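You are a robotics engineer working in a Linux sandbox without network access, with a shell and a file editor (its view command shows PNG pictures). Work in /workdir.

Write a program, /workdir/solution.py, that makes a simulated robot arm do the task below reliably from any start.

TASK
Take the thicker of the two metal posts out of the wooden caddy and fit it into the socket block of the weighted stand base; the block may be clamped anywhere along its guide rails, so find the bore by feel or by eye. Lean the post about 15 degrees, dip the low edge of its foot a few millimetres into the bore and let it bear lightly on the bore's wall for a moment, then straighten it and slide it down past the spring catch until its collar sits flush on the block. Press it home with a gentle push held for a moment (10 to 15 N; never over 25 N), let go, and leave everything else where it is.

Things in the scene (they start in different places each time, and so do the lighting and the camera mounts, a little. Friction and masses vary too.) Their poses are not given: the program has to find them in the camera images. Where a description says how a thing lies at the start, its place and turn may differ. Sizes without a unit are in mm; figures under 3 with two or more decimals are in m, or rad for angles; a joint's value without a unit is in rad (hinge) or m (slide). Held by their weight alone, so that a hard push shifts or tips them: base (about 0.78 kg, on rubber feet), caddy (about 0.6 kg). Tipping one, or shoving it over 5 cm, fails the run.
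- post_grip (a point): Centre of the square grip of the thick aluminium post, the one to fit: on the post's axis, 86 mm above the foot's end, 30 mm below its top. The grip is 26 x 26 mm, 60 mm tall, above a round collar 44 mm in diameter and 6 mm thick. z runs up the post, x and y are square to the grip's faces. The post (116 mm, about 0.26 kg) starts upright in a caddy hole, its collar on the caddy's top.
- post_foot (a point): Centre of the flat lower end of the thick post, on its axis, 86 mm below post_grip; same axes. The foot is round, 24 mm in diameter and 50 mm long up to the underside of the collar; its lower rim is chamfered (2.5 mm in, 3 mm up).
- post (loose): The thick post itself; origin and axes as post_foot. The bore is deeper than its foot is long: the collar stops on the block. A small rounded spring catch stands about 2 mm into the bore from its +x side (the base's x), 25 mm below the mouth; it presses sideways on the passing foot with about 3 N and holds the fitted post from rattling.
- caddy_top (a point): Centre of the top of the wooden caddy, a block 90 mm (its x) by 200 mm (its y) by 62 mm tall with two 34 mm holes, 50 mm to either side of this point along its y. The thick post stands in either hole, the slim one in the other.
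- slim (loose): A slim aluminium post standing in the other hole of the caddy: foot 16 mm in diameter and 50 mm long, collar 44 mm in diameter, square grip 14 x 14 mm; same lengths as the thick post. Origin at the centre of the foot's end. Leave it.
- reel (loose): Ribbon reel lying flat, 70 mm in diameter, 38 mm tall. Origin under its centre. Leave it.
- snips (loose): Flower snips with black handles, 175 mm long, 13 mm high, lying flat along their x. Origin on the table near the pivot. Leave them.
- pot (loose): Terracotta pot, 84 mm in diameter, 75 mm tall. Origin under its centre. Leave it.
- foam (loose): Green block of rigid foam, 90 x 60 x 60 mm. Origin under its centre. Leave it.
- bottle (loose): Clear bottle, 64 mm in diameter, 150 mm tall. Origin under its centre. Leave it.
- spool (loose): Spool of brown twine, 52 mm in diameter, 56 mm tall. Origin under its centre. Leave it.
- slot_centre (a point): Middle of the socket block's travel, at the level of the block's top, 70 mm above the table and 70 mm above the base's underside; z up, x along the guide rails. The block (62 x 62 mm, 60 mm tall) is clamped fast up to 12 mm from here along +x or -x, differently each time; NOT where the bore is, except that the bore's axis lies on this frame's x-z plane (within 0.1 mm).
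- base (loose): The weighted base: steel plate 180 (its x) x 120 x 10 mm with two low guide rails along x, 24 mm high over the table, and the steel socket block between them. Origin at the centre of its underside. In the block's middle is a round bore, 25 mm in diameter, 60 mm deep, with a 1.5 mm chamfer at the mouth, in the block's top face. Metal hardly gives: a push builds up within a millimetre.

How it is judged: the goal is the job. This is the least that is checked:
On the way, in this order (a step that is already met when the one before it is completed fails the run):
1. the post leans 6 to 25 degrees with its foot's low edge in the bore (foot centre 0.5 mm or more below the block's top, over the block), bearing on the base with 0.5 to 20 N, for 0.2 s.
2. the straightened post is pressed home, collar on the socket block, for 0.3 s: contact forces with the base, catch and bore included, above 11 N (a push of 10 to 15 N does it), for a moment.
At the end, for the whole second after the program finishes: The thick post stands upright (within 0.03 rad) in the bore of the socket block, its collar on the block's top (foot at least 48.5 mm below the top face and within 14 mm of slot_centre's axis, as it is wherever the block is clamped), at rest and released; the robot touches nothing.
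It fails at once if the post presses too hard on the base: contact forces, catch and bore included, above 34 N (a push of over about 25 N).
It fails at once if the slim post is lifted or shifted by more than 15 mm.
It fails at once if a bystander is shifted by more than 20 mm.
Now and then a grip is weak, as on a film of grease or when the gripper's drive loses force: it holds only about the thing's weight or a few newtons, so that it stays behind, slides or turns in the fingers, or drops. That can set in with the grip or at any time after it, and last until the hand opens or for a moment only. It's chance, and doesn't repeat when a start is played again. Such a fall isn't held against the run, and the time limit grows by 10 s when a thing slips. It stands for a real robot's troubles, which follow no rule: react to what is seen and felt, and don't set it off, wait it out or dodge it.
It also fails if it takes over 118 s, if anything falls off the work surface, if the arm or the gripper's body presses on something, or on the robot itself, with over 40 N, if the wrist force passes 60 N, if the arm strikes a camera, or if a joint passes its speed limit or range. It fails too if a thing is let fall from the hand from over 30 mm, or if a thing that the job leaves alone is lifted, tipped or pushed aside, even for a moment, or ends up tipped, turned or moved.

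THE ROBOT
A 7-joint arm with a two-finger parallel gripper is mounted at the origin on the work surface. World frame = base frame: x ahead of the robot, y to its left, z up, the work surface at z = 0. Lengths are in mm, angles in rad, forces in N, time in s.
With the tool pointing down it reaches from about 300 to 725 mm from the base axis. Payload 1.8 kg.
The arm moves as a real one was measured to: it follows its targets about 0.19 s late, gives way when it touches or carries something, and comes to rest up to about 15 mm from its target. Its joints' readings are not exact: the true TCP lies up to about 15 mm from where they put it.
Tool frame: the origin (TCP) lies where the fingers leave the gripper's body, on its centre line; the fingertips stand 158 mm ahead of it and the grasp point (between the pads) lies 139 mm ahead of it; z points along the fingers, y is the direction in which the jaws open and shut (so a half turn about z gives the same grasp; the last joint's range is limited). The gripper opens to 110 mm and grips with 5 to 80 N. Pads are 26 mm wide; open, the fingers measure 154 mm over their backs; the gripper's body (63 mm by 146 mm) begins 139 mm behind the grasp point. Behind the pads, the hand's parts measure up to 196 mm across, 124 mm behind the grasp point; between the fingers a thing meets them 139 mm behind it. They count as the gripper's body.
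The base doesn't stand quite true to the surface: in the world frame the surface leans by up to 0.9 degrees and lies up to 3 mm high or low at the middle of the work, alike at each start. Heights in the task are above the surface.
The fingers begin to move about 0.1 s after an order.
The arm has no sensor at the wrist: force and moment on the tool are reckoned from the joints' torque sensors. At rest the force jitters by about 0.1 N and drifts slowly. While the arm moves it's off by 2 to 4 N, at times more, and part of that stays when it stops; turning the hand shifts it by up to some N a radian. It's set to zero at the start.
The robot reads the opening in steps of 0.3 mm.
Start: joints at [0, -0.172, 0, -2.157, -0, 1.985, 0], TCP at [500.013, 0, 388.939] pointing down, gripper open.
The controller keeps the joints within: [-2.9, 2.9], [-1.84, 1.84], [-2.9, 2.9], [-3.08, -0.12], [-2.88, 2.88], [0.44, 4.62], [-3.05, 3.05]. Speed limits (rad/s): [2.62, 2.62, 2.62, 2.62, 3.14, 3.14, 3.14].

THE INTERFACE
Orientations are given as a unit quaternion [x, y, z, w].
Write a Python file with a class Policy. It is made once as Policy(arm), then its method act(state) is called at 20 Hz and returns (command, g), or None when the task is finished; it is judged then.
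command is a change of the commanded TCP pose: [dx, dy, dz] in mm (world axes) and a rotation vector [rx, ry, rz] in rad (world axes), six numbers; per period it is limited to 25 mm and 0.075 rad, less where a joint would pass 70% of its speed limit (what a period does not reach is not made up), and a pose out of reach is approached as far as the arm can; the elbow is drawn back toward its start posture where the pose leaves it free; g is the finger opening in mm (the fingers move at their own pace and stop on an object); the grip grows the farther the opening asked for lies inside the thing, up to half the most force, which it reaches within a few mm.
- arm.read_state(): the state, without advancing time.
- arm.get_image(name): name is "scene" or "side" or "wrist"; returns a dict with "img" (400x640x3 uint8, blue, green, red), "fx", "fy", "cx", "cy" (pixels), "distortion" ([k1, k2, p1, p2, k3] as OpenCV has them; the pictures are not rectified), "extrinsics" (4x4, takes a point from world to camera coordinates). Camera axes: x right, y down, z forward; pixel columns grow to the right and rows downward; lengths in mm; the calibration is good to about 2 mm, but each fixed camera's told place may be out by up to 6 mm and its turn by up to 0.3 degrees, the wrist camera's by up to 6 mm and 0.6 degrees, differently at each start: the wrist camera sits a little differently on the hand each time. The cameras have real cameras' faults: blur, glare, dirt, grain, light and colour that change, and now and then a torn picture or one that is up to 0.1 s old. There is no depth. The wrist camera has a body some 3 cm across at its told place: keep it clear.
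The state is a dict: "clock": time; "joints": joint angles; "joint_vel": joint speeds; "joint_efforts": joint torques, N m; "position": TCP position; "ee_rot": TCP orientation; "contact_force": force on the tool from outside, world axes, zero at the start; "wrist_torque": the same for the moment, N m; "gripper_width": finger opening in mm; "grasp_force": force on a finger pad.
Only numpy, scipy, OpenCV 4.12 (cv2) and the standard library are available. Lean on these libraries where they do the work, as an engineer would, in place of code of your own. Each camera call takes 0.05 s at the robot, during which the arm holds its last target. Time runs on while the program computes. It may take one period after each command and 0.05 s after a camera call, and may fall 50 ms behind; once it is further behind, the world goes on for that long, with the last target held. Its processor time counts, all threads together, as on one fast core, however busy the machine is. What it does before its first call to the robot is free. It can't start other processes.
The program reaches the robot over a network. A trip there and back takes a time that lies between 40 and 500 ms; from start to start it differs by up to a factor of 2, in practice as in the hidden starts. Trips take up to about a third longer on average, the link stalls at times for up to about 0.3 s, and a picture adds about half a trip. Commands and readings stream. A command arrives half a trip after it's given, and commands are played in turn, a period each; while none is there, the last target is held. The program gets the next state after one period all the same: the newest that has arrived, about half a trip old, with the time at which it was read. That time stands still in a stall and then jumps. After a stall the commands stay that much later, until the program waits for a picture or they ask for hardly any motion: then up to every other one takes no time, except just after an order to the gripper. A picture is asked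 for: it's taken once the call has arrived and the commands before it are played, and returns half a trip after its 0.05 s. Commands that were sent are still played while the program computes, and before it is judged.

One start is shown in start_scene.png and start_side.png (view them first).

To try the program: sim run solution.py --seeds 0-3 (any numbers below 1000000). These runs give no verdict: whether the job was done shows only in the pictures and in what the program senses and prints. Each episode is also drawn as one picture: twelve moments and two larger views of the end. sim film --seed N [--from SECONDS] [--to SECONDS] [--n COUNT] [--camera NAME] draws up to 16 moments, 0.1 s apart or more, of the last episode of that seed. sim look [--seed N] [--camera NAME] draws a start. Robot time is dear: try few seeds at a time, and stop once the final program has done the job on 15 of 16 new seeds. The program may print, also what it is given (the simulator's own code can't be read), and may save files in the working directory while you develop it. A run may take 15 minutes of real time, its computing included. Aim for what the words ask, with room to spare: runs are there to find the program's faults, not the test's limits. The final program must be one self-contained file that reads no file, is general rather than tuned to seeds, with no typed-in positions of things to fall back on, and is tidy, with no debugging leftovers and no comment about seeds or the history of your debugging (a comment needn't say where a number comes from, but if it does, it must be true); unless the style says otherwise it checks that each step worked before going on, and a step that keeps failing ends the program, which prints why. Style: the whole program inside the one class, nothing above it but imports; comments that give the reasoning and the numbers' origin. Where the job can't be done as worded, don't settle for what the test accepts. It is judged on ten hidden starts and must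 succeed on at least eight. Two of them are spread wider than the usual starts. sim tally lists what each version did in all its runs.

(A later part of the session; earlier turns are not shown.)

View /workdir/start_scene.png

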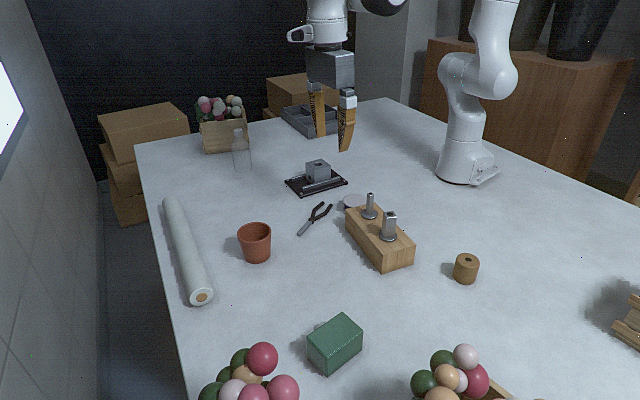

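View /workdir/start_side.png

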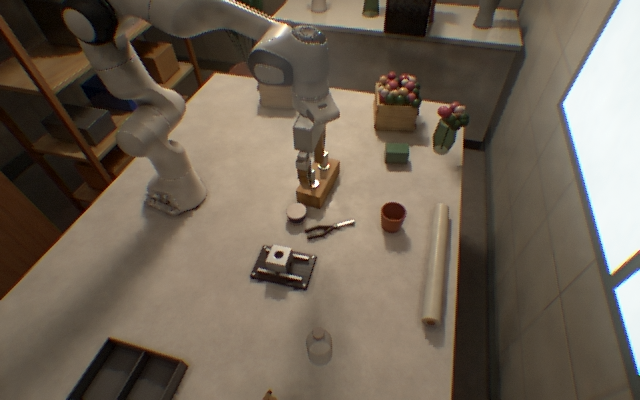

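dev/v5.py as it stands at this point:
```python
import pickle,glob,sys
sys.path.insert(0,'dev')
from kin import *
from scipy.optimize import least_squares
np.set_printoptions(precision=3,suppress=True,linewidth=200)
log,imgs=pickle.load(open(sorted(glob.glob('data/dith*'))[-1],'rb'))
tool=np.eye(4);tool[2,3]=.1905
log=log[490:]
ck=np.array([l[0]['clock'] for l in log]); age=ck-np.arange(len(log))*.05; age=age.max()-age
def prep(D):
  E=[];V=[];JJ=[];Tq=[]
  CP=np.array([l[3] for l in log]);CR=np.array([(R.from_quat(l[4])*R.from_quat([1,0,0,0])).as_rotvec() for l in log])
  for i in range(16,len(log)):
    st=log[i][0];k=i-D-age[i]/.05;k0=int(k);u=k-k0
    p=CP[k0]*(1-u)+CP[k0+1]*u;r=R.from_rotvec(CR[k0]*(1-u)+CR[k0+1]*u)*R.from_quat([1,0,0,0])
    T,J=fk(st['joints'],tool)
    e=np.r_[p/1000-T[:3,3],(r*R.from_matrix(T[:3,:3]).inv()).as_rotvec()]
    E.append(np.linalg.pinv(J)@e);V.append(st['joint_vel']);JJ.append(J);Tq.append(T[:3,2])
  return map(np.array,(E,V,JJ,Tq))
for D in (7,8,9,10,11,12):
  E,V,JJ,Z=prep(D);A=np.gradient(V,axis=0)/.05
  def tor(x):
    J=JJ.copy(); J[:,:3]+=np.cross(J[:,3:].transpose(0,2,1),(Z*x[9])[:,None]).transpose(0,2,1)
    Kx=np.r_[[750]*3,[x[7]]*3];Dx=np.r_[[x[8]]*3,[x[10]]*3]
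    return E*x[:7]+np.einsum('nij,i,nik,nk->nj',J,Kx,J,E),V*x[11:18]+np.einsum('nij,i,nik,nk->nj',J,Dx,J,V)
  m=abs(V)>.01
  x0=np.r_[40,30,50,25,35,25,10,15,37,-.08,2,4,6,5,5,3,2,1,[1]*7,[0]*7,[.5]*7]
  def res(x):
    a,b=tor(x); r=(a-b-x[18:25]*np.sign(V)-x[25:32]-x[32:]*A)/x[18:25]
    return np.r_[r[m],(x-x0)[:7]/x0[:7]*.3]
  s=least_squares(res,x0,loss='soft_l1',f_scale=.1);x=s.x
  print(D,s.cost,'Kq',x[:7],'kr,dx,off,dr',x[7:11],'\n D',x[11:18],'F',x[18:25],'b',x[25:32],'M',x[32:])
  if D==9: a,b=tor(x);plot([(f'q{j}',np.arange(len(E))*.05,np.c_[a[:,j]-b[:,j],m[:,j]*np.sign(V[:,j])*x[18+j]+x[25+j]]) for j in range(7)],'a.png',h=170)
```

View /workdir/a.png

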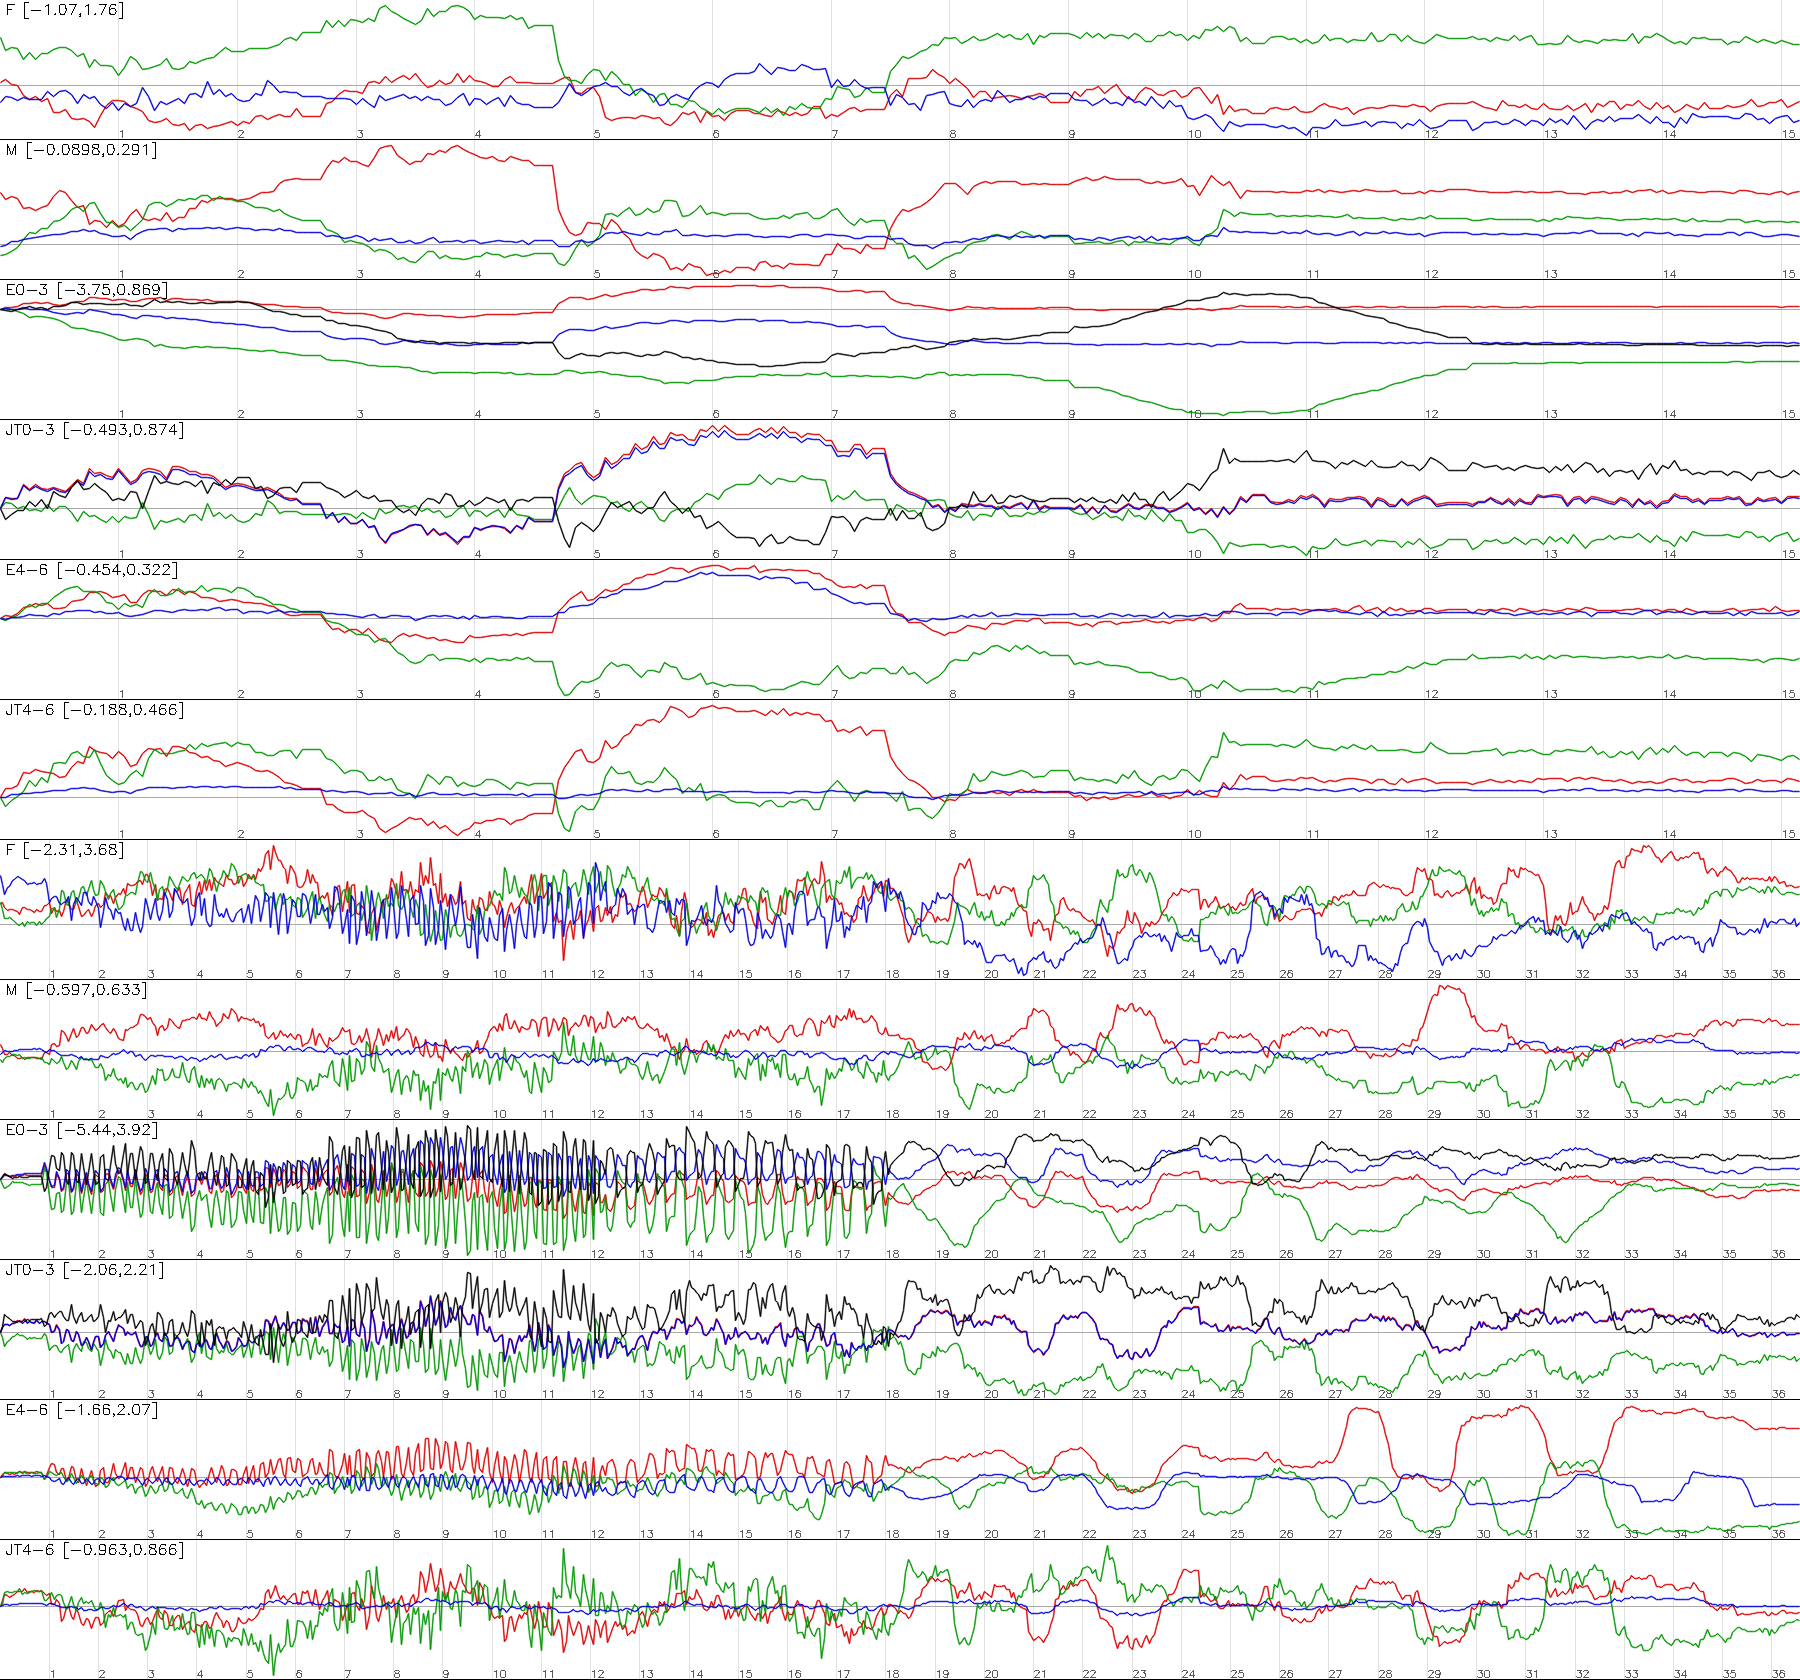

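```bash
cd /workdir; cat > dev/v7.py <<'E'
exec(open('dev/v5.py').read().split('for D in (7')[0])
F=np.array([l[0]['contact_force'] for l in log]);M=np.array([l[0]['wrist_torque'] for l in log])
for j in range(3):
    X=np.c_[F,np.ones(len(F))];c=np.linalg.lstsq(X,M[:,j],rcond=None)[0];print(c,M[:,j].std(),(M[:,j]-X@c).std())
EF=np.array([l[0]['joint_efforts'] for l in log])[16:];Q=np.array([l[0]['joints'] for l in log])[16:];Q-=Q.mean(0)
for D in (8,9,10,11):
  E,V,JJ,Z=prep(D)
  def tor(x):
    J=JJ.copy(); J[:,:3]+=np.cross(J[:,3:].transpose(0,2,1),(Z*x[9])[:,None]).transpose(0,2,1)
    Kx=np.r_[[x[18]]*3,[x[7]]*3];Dx=np.r_[[x[8]]*3,[x[10]]*3]
    return E*x[:7]+np.einsum('nij,i,nik,nk->nj',J,Kx,J,E)-(V*x[11:18]+np.einsum('nij,i,nik,nk->nj',J,Dx,J,V))
  x0=np.r_[40,30,50,25,35,25,10,15,37,-.08,2,4,6,5,5,3,2,1,400]
  X=np.c_[Q[:,1:6],np.ones(len(Q))];Pn=np.eye(len(X))-X@np.linalg.pinv(X)
  s=least_squares(lambda x:np.r_[(Pn@(tor(x)-EF)).ravel(),(x-x0)/abs(x0)*.2],x0,loss='soft_l1',f_scale=.1);x=s.x
  print(D,s.cost,'Kq',x[:7],'kx',x[18],'kr,dx,off,dr',x[7:11],'D',x[11:18])
  if D==10:
    a=tor(x);G=X@np.linalg.pinv(X)@(EF-a);plot([(f'q{j}',np.arange(len(E))*.05,np.c_[a[:,j],(EF-G)[:,j],V[:,j]*5]) for j in range(7)],'a.png',h=170)
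    for j in range(7):
      m=abs(V[:,j])>.01;A=np.gradient(V[:,j])/.05
      print(j,np.linalg.lstsq(np.c_[np.sign(V[m,j]),V[m,j],A[m],np.ones(m.sum())],(EF-G)[m,j],rcond=None)[0])
E
python3 dev/v7.py
```

View /workdir/a.png

```text
[ 0.011  0.17  -0.031 -0.005] 0.15745225450721115 0.0480148900358357
[-0.138  0.006  0.049 -0.035] 0.15219910742508708 0.0478766252189034
[ 0.037 -0.051 -0.    -0.001] 0.059135250042219464 0.011346329696631283
8 43.90622506307758 Kq [75.107 48.306 61.554  5.311 48.936 33.124  9.716] kx 218.1283109465443 kr,dx,off,dr [ 9.242 -4.629 -0.019  1.217] D [ 8.672 11.472  6.197 -1.833 13.249  7.599  2.204]
9 38.0156481809077 Kq [101.116  47.581  68.18    4.231  44.024  34.627   8.822] kx 270.2667018767819 kr,dx,off,dr [13.499 -3.213 -0.01   2.058] D [ 5.935 10.035  3.047 -2.298  9.566  6.785  1.761]
10 34.353954380739886 Kq [147.546  45.655  70.646   3.975  39.298  32.4     7.754] kx 296.8641052554525 kr,dx,off,dr [17.565 -8.804  0.001  2.531] D [ 2.37   7.528 -2.398 -2.755  6.158  4.599  1.216]
0 [ 0.792  7.633  1.699 -0.054]
1 [ 1.193 -0.362  1.212 -0.744]
2 [ 0.404 14.781 -0.063  0.095]
3 [0.644 3.669 0.41  0.403]
4 [0.908 0.302 0.161 0.197]
5 [0.675 1.025 0.022 0.101]
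6 [ 0.397 -0.008  0.068 -0.055]
11 34.18346874952562 Kq [171.603  42.477  59.676   3.734  35.879  30.286   6.783] kx 303.77190461748785 kr,dx,off,dr [ 20.755 -19.535   0.004   2.361] D [-8.231  4.615 -9.021 -3.417  3.305  2.547  0.667]
```

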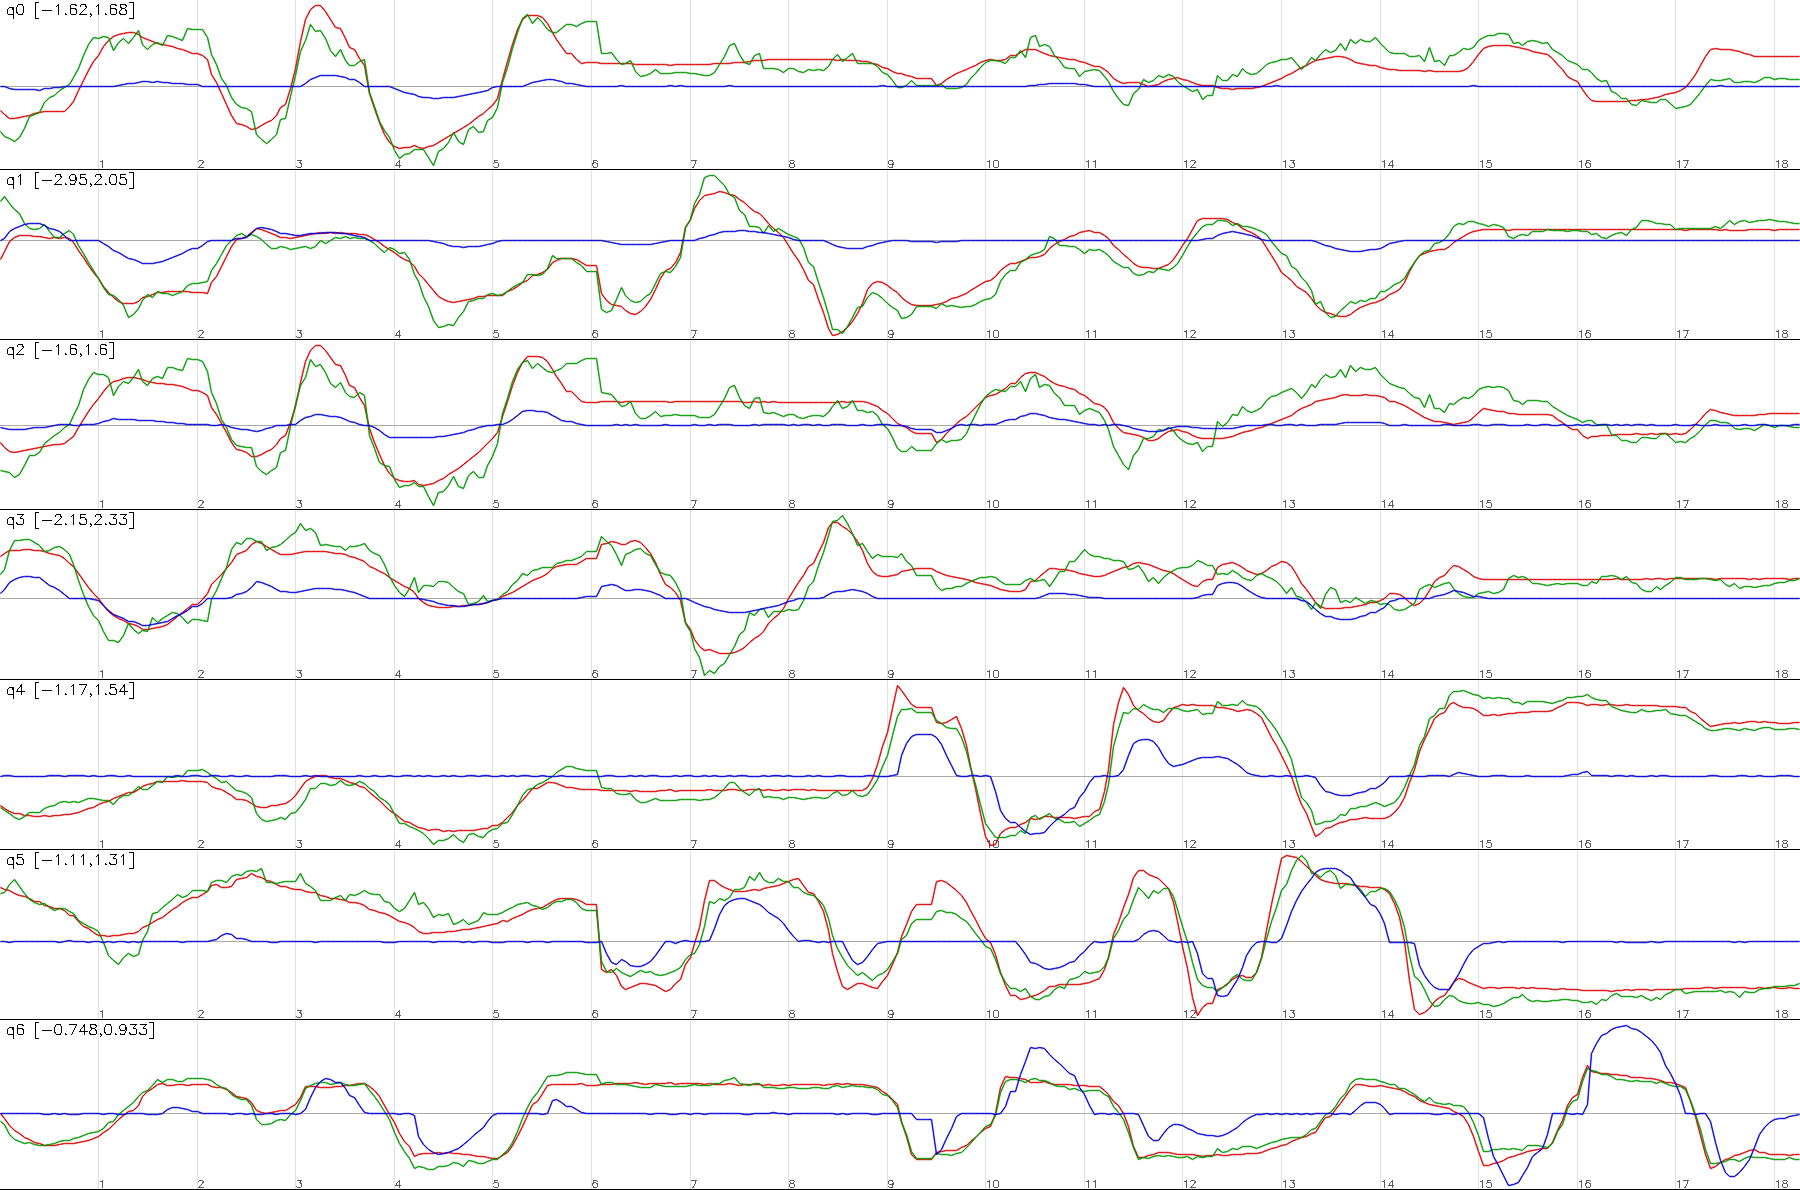

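```bash
cd /workdir; mkdir -p looks; for s in $(seq 10 33); do for c in scene side wrist; do f=$(sim look --seed $s --camera $c | sed 's/picture: //'); mv $f looks/${s}_$c.png; done; done; python3 -c "
import cv2,numpy as np
for c,n in (('scene','a'),('wrist','b')):
  I=[cv2.resize(cv2.imread(f'looks/{s}_{c}.png'),(480,300),interpolation=cv2.INTER_AREA) for s in range(10,34)]
  cv2.imwrite(n+'.png',np.vstack([np.hstack(I[i:i+4]) for i in range(0,24,4)]))"
```

View /workdir/a.png

View /workdir/b.png

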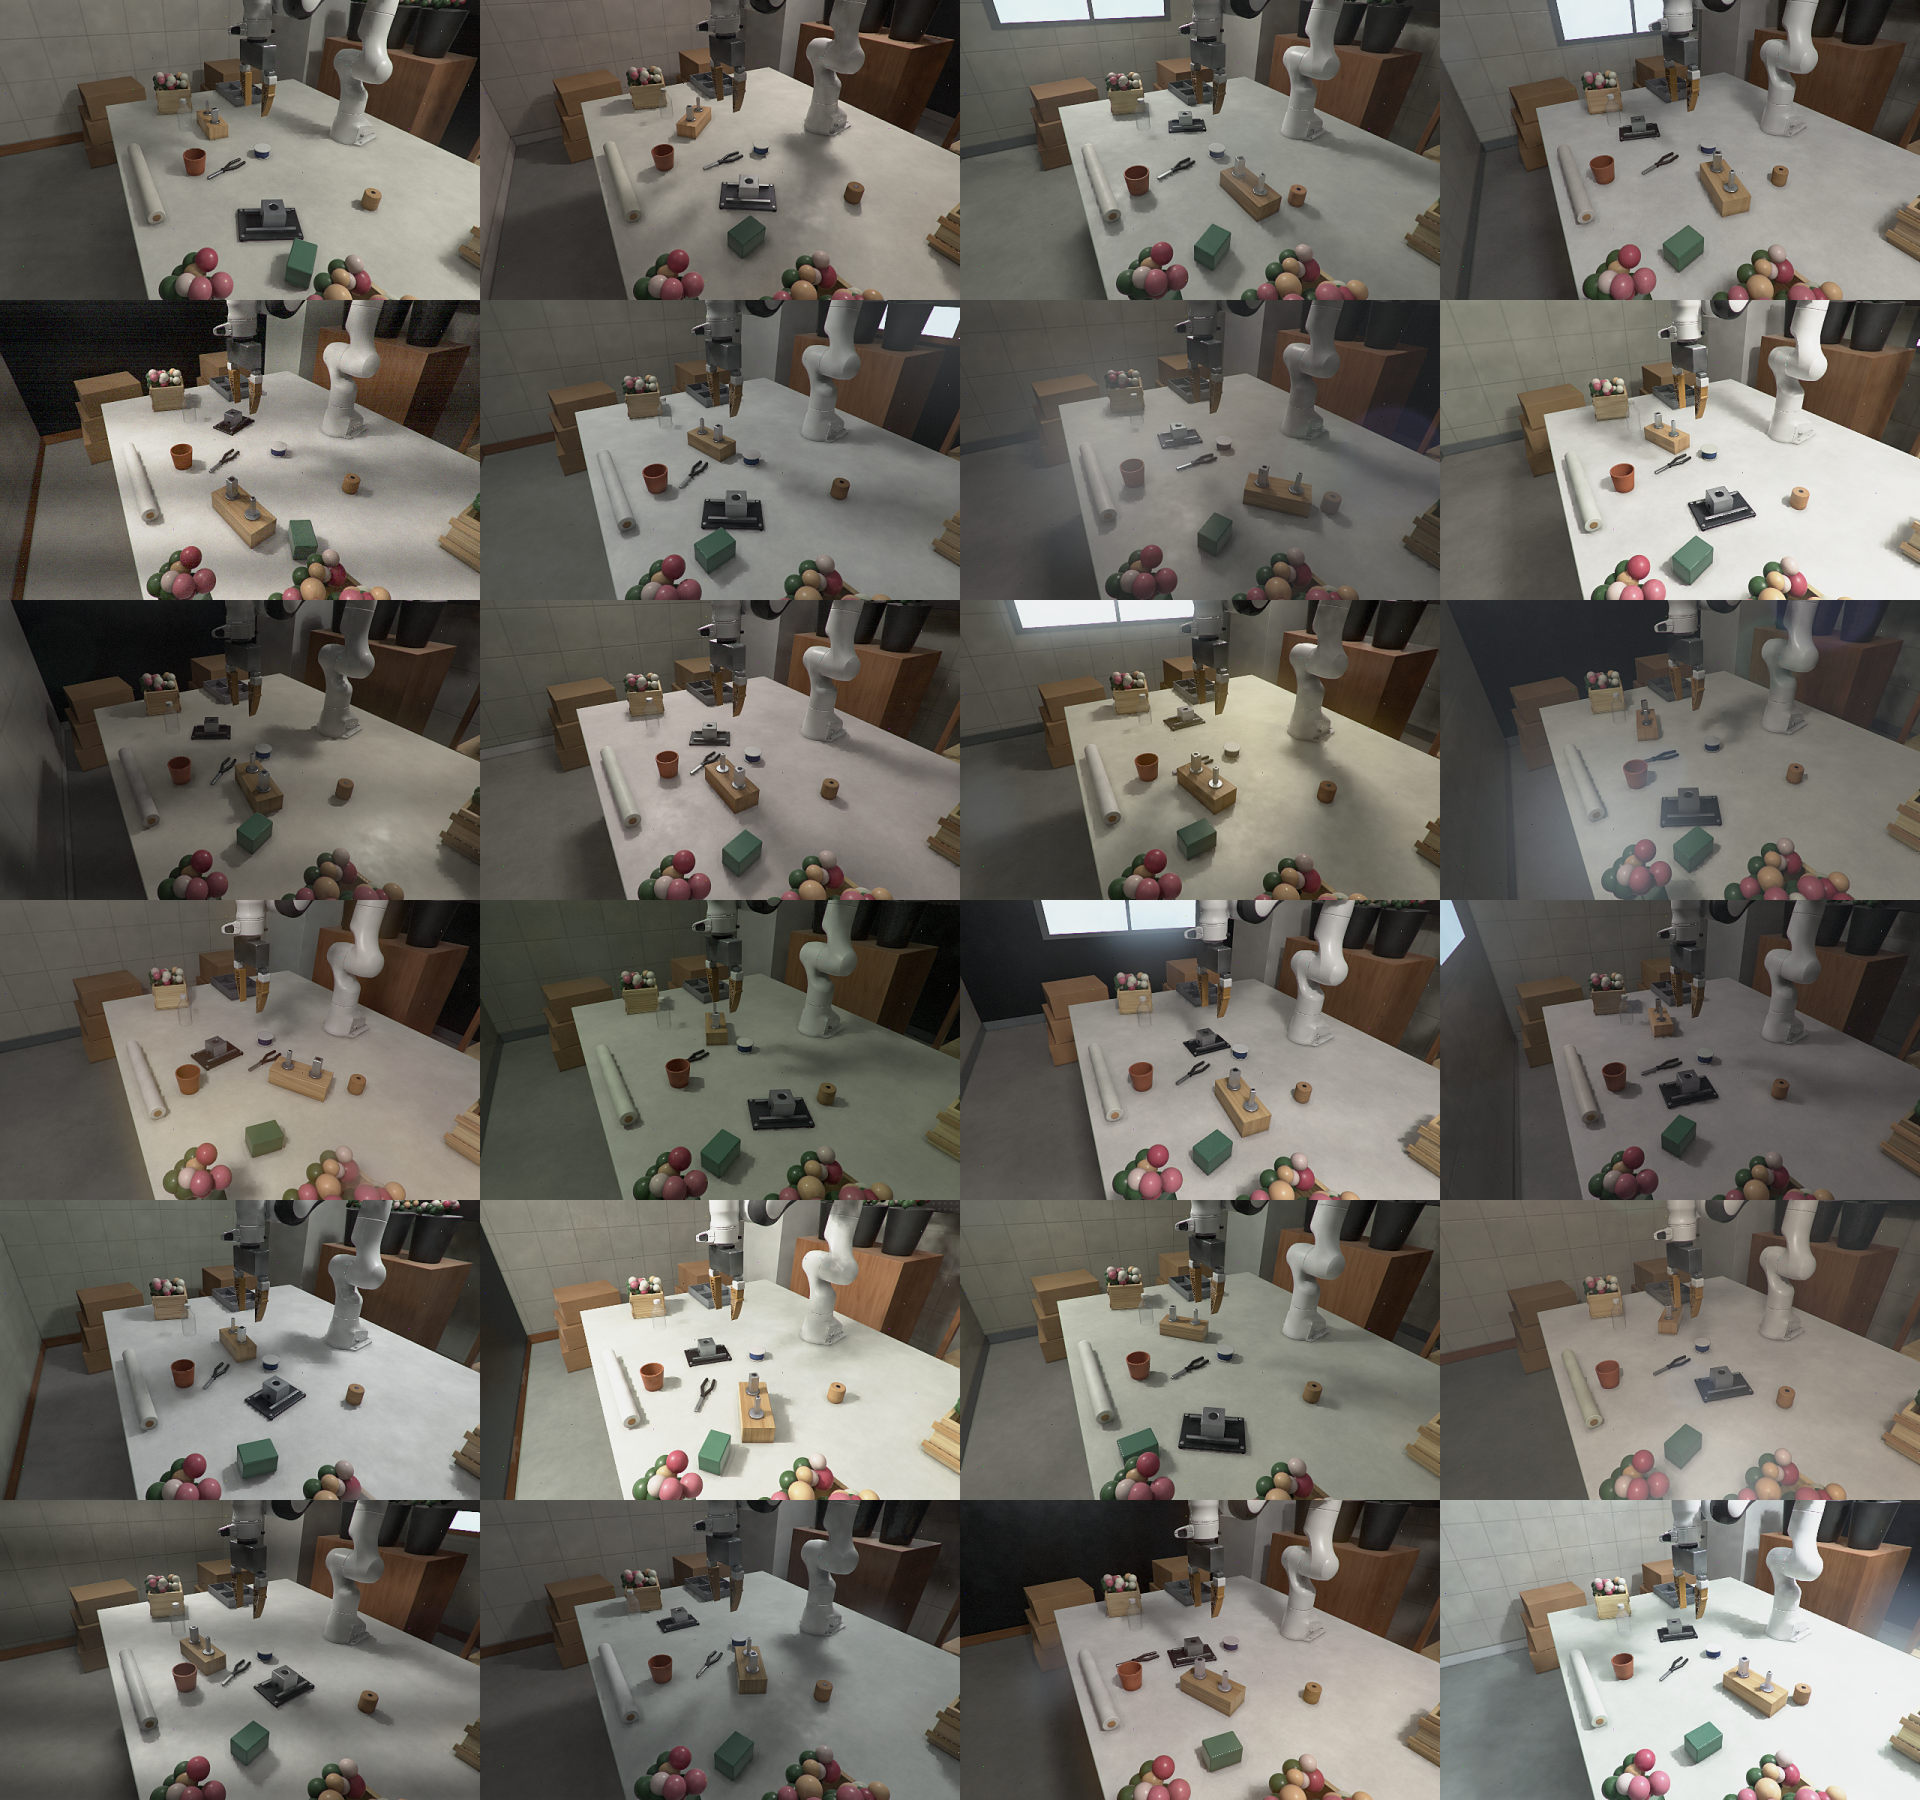

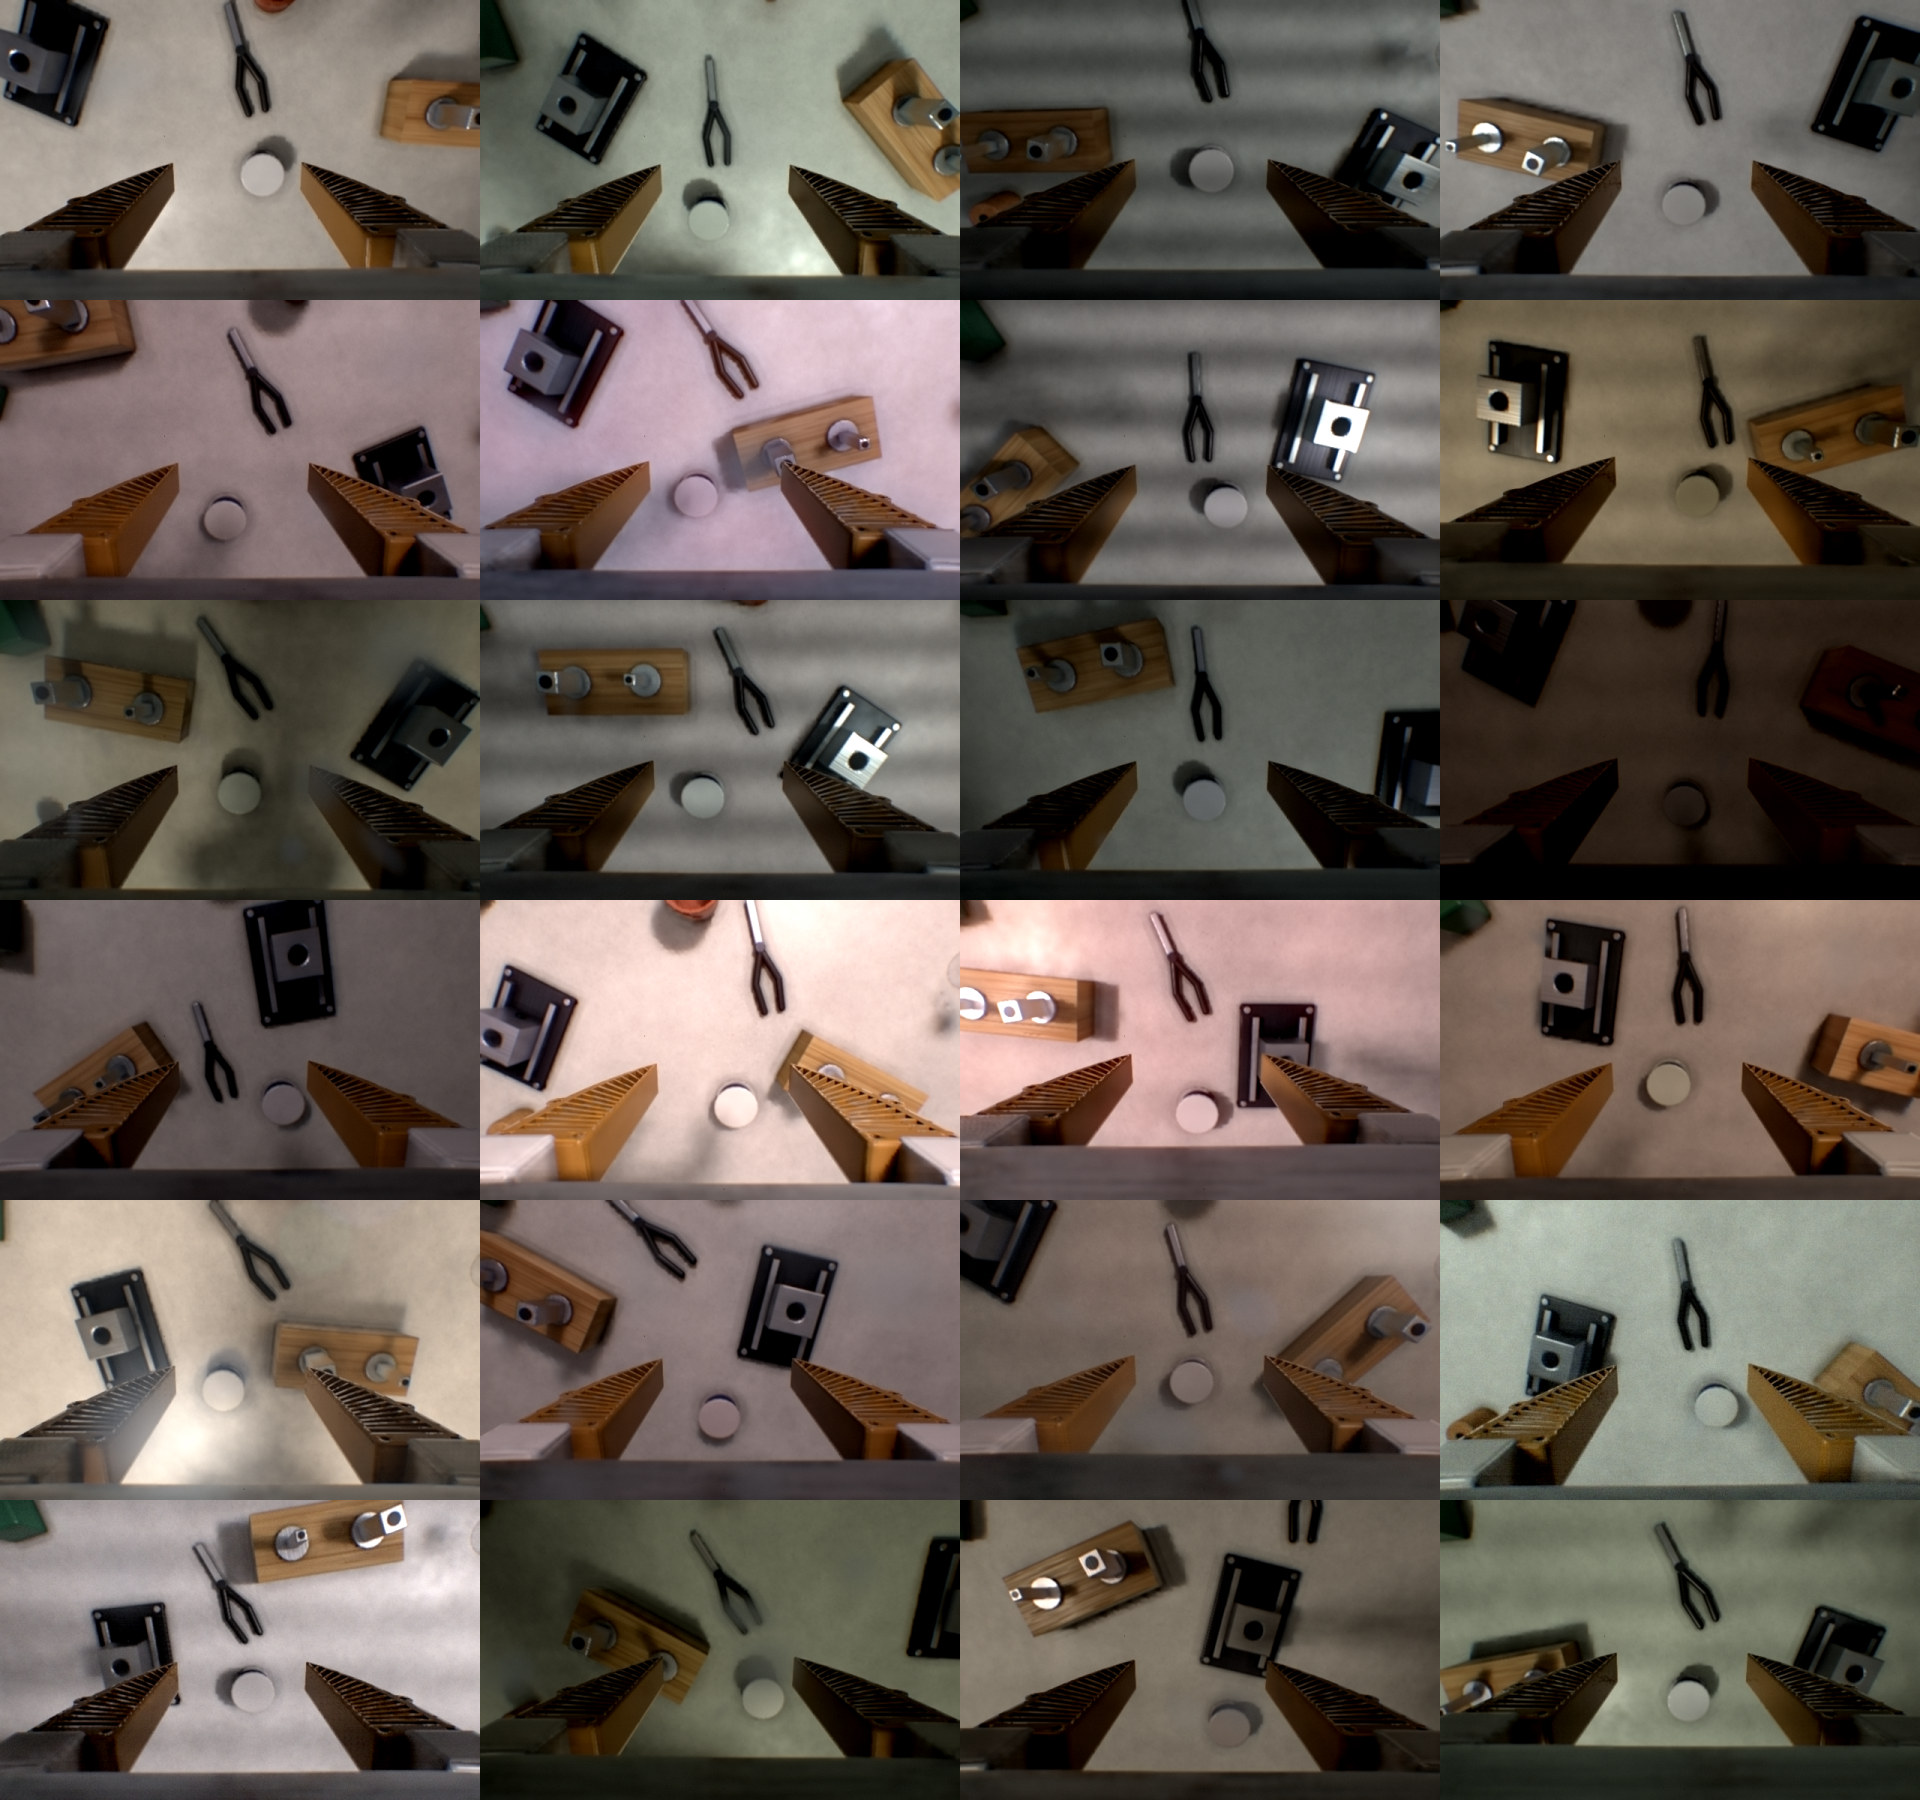

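```bash
cd /workdir; cat > dev/co.py <<'E'
import pickle,glob,sys,time,cv2,numpy as np
from scipy.spatial.transform import Rotation as R
from scipy import ndimage
def project(v,P):
    c=P@v['E'][:3,:3].T+v['E'][:3,3]; x=c[...,:2]/np.maximum(c[...,2:],1); r=(x*x).sum(-1,keepdims=True).clip(0,2)
    k=v['distortion']; return x*(1+r*(k[0]+r*(k[1]+r*k[4])))*[v['fx'],v['fy']]+[v['cx'],v['cy']]
def mk(im,wrist):
    v=dict(im);v['E']=im['extrinsics']
    f=cv2.GaussianBlur(im['img'].astype(np.float32),(0,0),.7); v['log']=np.log(f+.12*f.mean()+2)
    m=np.ones((400,640),np.uint8)
    if wrist: cv2.fillPoly(m,[np.int32([[0,290],[235,200],[255,215],[255,260],[195,340],[450,340],[390,260],[390,215],[410,200],[640,290],[640,400],[0,400]])],0)
    v['free']=m; return v
def ortho(v,xs,ys,z):
    X,Y=np.meshgrid(xs,ys);u=project(v,np.dstack([X,Y,np.full_like(X,z)])).astype(np.float32)
    return cv2.remap(v['log'],u,None,cv2.INTER_LINEAR,borderMode=cv2.BORDER_REPLICATE),cv2.remap(v['free'],u,None,cv2.INTER_NEAREST)
def field(o,m):
    gx,gy=cv2.Sobel(o,-1,1,0,scale=1/8),cv2.Sobel(o,-1,0,1,scale=1/8)
    a,b,c=[(q).sum(2) for q in(gx*gx,gy*gy,gx*gy)]
    e=a+b; n=m/(e+.5*cv2.blur(e,(7,7))+8*np.median(e[m>0])+1e-6)
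    return (a-b)*n,2*c*n
def rect(a,b,step):
    P=[];N=[]
    for s in(1,-1):
        for t in np.arange(-b/2+step/2,b/2,step):P.append((s*a/2,t));N.append((s,0))
        for t in np.arange(-a/2+step/2,a/2,step):P.append((t,s*b/2));N.append((0,s))
    return np.array(P),np.array(N,float)
RES=4.;xs=np.arange(180,860,RES);ys=np.arange(-540,540,RES);yaws=np.radians(np.arange(0,180,6))
def coarse(views):
  out={}
  for name,(a,b,z) in dict(base=(180,120,8),caddy=(90,200,62)).items():
    tot=0;P,N=rect(a,b,2);per=[]
    for v in views:
        o,m=ortho(v,xs,ys,z);c2,s2=field(o,m)
        bg=np.median(o[m>0],0);d=o-bg
        wood=d[...,2]-d[...,0];dark=-d.mean(2)
        reg=np.clip(wood/.4,0,1) if name=='caddy' else np.clip((dark-np.maximum(wood,0))/.7,0,1)
        reg=(reg*m).astype(np.float32)
        S=[]
        for y in yaws:
            Rm=np.array([[np.cos(y),-np.sin(y)],[np.sin(y),np.cos(y)]]);h=34
            ij=np.rint(P@Rm.T/RES+h).astype(int);ph=2*(np.arctan2(N[:,1],N[:,0])+y)
            k=np.zeros((3,2*h+1,2*h+1),np.float32)
            np.add.at(k[0],(ij[:,1],ij[:,0]),np.cos(ph)/len(P));np.add.at(k[1],(ij[:,1],ij[:,0]),np.sin(ph)/len(P))
            g=(np.dstack(np.mgrid[-h:h+1,-h:h+1][::-1])*RES)@Rm;dist=np.maximum(abs(g[...,0])-a/2,abs(g[...,1])-b/2)
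            k[2]=.5*((dist<0)/(dist<0).sum()-.7*((dist>0)&(dist<20))/((dist>0)&(dist<20)).sum())
            S.append(sum(cv2.filter2D(f.astype(np.float32),-1,kk,borderType=0) for f,kk in zip((c2,s2,reg),k)))
        S=ndimage.maximum_filter(np.array(S),(1,3,3));tot=tot+S
    X,Y=np.meshgrid(xs,ys);tot=tot*((np.hypot(X,Y)>280)&(np.hypot(X,Y)<760))
    res=[]
    for _ in range(2):
        i,j,k=np.unravel_index(tot.argmax(),tot.shape);res.append((xs[k],ys[j],round(np.degrees(yaws[i])),round(float(tot.max()),2)));tot[:,np.hypot(X-xs[k],Y-ys[j])<80]=0
    out[name]=np.array(res)
  return out
if __name__=='__main__':
  np.set_printoptions(suppress=True,linewidth=200)
  for f in sorted(glob.glob('data/*.pkl')):
    imgs=pickle.load(open(f,'rb'))[1][:3];t=time.time()
    print({k:v.ravel() for k,v in coarse([mk(i[1],i[0]=='wrist') for i in imgs]).items()},time.time()-t)
  for s in range(10,34):
    o=''
    for n,im,_ in imgs:
        r=coarse([mk(dict(im,img=cv2.imread(f'looks/{s}_{n}.png')),n=='wrist')])
        o+=' | '+' '.join('%4d %4d %3d %.2f/%.2f;'%(*v[0],v[1,3]) for v in r.values())
    print(s,o)
E
python3 dev/co.py
```

```text
{'base': array([444.  , 308.  , 150.  ,   2.09, 520.  , 260.  , 150.  ,   1.07]), 'caddy': array([ 608.  , -264.  ,    0.  ,    2.09,  612.  , -184.  ,  174.  ,    1.48])} 1.2689111232757568
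{'base': array([460.  , 280.  , 144.  ,   1.96, 664.  , 368.  ,  90.  ,   1.04]), 'caddy': array([ 428.  , -100.  ,   30.  ,    1.98,  388.  ,  -28.  ,   30.  ,    1.17])} 1.2462446689605713
{'base': array([ 552.  , -292.  ,   30.  ,    2.43,  456.  ,  288.  ,  108.  ,    1.28]), 'caddy': array([424.  , 324.  ,  18.  ,   1.56, 444.  , 244.  ,  18.  ,   1.3 ])} 1.223038673400879
10  |  616  324 156 0.89/0.51;  572 -196 174 0.62/0.57; |  564  344 156 0.81/0.51;  496 -320   0 0.57/0.49; |  616  296 156 0.89/0.44;  532 -308 174 0.71/0.52;
11  |  560  228 150 0.86/0.51;  556 -208 132 0.64/0.61; |  508  244 150 0.85/0.52;  492 -272 138 0.80/0.43; |  552  216 144 0.89/0.48;  508 -276 132 0.69/0.38;
12  |  472 -280 156 0.84/0.48;  500  256   6 0.65/0.53; |  424 -292 156 1.04/0.47;  484  220   0 0.67/0.51; |  440 -312 156 0.59/0.34;  492  252   0 0.76/0.46;
13  |  608 -284 162 0.87/0.61;  500  228 168 0.82/0.62; |  548 -268 162 0.80/0.60;  472  208 174 0.60/0.47; |  572 -308 162 0.71/0.45;  488  232 168 0.74/0.43;
14  |  432 -276  24 0.87/0.46;  744  -40   0 0.68/0.67; |  384 -264  30 1.06/0.66;  608  252  12 0.83/0.62; |  408 -292  24 0.55/0.43;  632  244  12 0.61/0.31;
15  |  640  268 150 0.98/0.54;  536  -96  18 0.74/0.66; |  572  224 150 1.04/0.51;  472 -172  18 0.90/0.55; |  616  248 150 0.88/0.45;  500 -136  12 0.62/0.39;
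16  |  548 -188 168 0.65/0.53;  432  316  42 0.70/0.42; |  516 -176 174 0.86/0.58;  444  312  24 0.58/0.47; |  520 -196 168 0.57/0.33;  432  288  42 0.49/0.29;
17  |  556  296 168 0.90/0.47;  532 -140  18 0.67/0.61; |  532  256 174 0.75/0.49;  492 -212  18 0.73/0.47; |  548  248 174 0.75/0.42;  504 -236  18 0.58/0.43;
18  |  560 -256 150 0.89/0.62;  576  188 174 0.58/0.49; |  488 -268 156 0.91/0.59;  512  204 174 0.75/0.48; |  512 -288 150 0.79/0.41;  552  168 168 0.78/0.45;
19  |  508 -168 150 0.97/0.48;  592  168   0 0.67/0.57; |  464 -212 150 1.09/0.60;  572   84   0 0.87/0.69; |  476 -204 150 0.50/0.37;  580  140   0 0.89/0.54;
20  |  464 -324   0 0.80/0.43;  608  164  12 0.68/0.56; |  440 -360   0 0.91/0.49;  584  160  12 0.89/0.66; |  448 -368   0 0.68/0.50;  600  148  12 0.87/0.44;
21  |  640  256 156 0.86/0.54;  564 -300 162 0.72/0.71; |  596  292 156 0.85/0.63;  516 -280 162 0.73/0.53; |  648  252 150 0.74/0.56;  560 -284 156 0.65/0.42;
22  |  604  -72  12 0.90/0.39;  476  268  30 0.74/0.56; |  588  -84  12 0.98/0.68;  440  172  18 0.58/0.47; |  608  -84  12 0.95/0.40;  436  200  30 0.46/0.45;
23  |  516  336 156 0.94/0.51;  500 -112 156 0.89/0.88; |  492  332 150 0.85/0.60;  408 -192 156 0.70/0.46; |  504  324 156 0.90/0.37;  428 -188 150 0.38/0.32;
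24  |  468  -84   0 0.78/0.50;  556  292 174 0.69/0.48; |  440 -124   0 0.71/0.60;  520  288 174 0.68/0.66; |  456 -128   0 0.67/0.41;  544  216 174 0.77/0.42;
25  |  604  172 168 0.86/0.51;  500 -292 168 0.66/0.65; |  524  168 174 0.97/0.57;  440 -324 168 0.77/0.43; |  576  160 174 0.82/0.33;  472 -292 168 0.72/0.41;
26  |  544  244  12 0.92/0.60;  532  -12 168 0.58/0.51; |  464  208  18 0.91/0.51;  440 -148 174 0.75/0.51; |  504  196  12 0.75/0.36;  468 -164 174 0.51/0.34;
27  |  568  -52 168 0.82/0.59;  604  344 150 0.76/0.55; |  512 -104 168 0.90/0.60;  520  284 150 0.72/0.51; |  536 -112 168 0.91/0.57;  548  252 150 0.67/0.44;
28  |  672  332 150 0.86/0.45;  556 -140  42 0.77/0.69; |  596  352 150 0.88/0.50;  448 -212  48 0.83/0.51; |  652  316 150 0.66/0.37;  504 -216  42 0.64/0.33;
29  |  488  212 162 0.78/0.37;  492 -204 150 0.66/0.63; |  444  208 168 0.59/0.58;  388 -320 144 0.91/0.42; |  460  192 162 0.63/0.34;  412 -312 144 0.46/0.34;
30  |  488  212   6 0.77/0.48;  668  -80  12 0.71/0.48; |  444  152   6 0.81/0.56;  640 -164  12 0.90/0.58; |  480  208  96 0.56/0.46;  636 -120   6 0.76/0.54;
31  |  584 -368   0 0.83/0.56;  492  128 156 0.77/0.71; |  536 -380   0 0.83/0.49;  460  128 156 0.59/0.50; |  544 -388 174 0.60/0.36;  484  128 150 0.71/0.37;
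32  |  560  -40 168 0.78/0.43;  600  192  24 0.81/0.48; |  512  -72 168 0.72/0.64;  572  180  24 0.69/0.59; |  524  -84 168 0.94/0.57;  580  168  24 0.68/0.47;
33  |  460 -188 162 0.80/0.48;  480  324  18 0.55/0.54; |  424 -240 162 0.65/0.52;  652  384   6 0.41/0.40; |  464 -296  72 0.72/0.40;  460  224  12 0.53/0.36;
```

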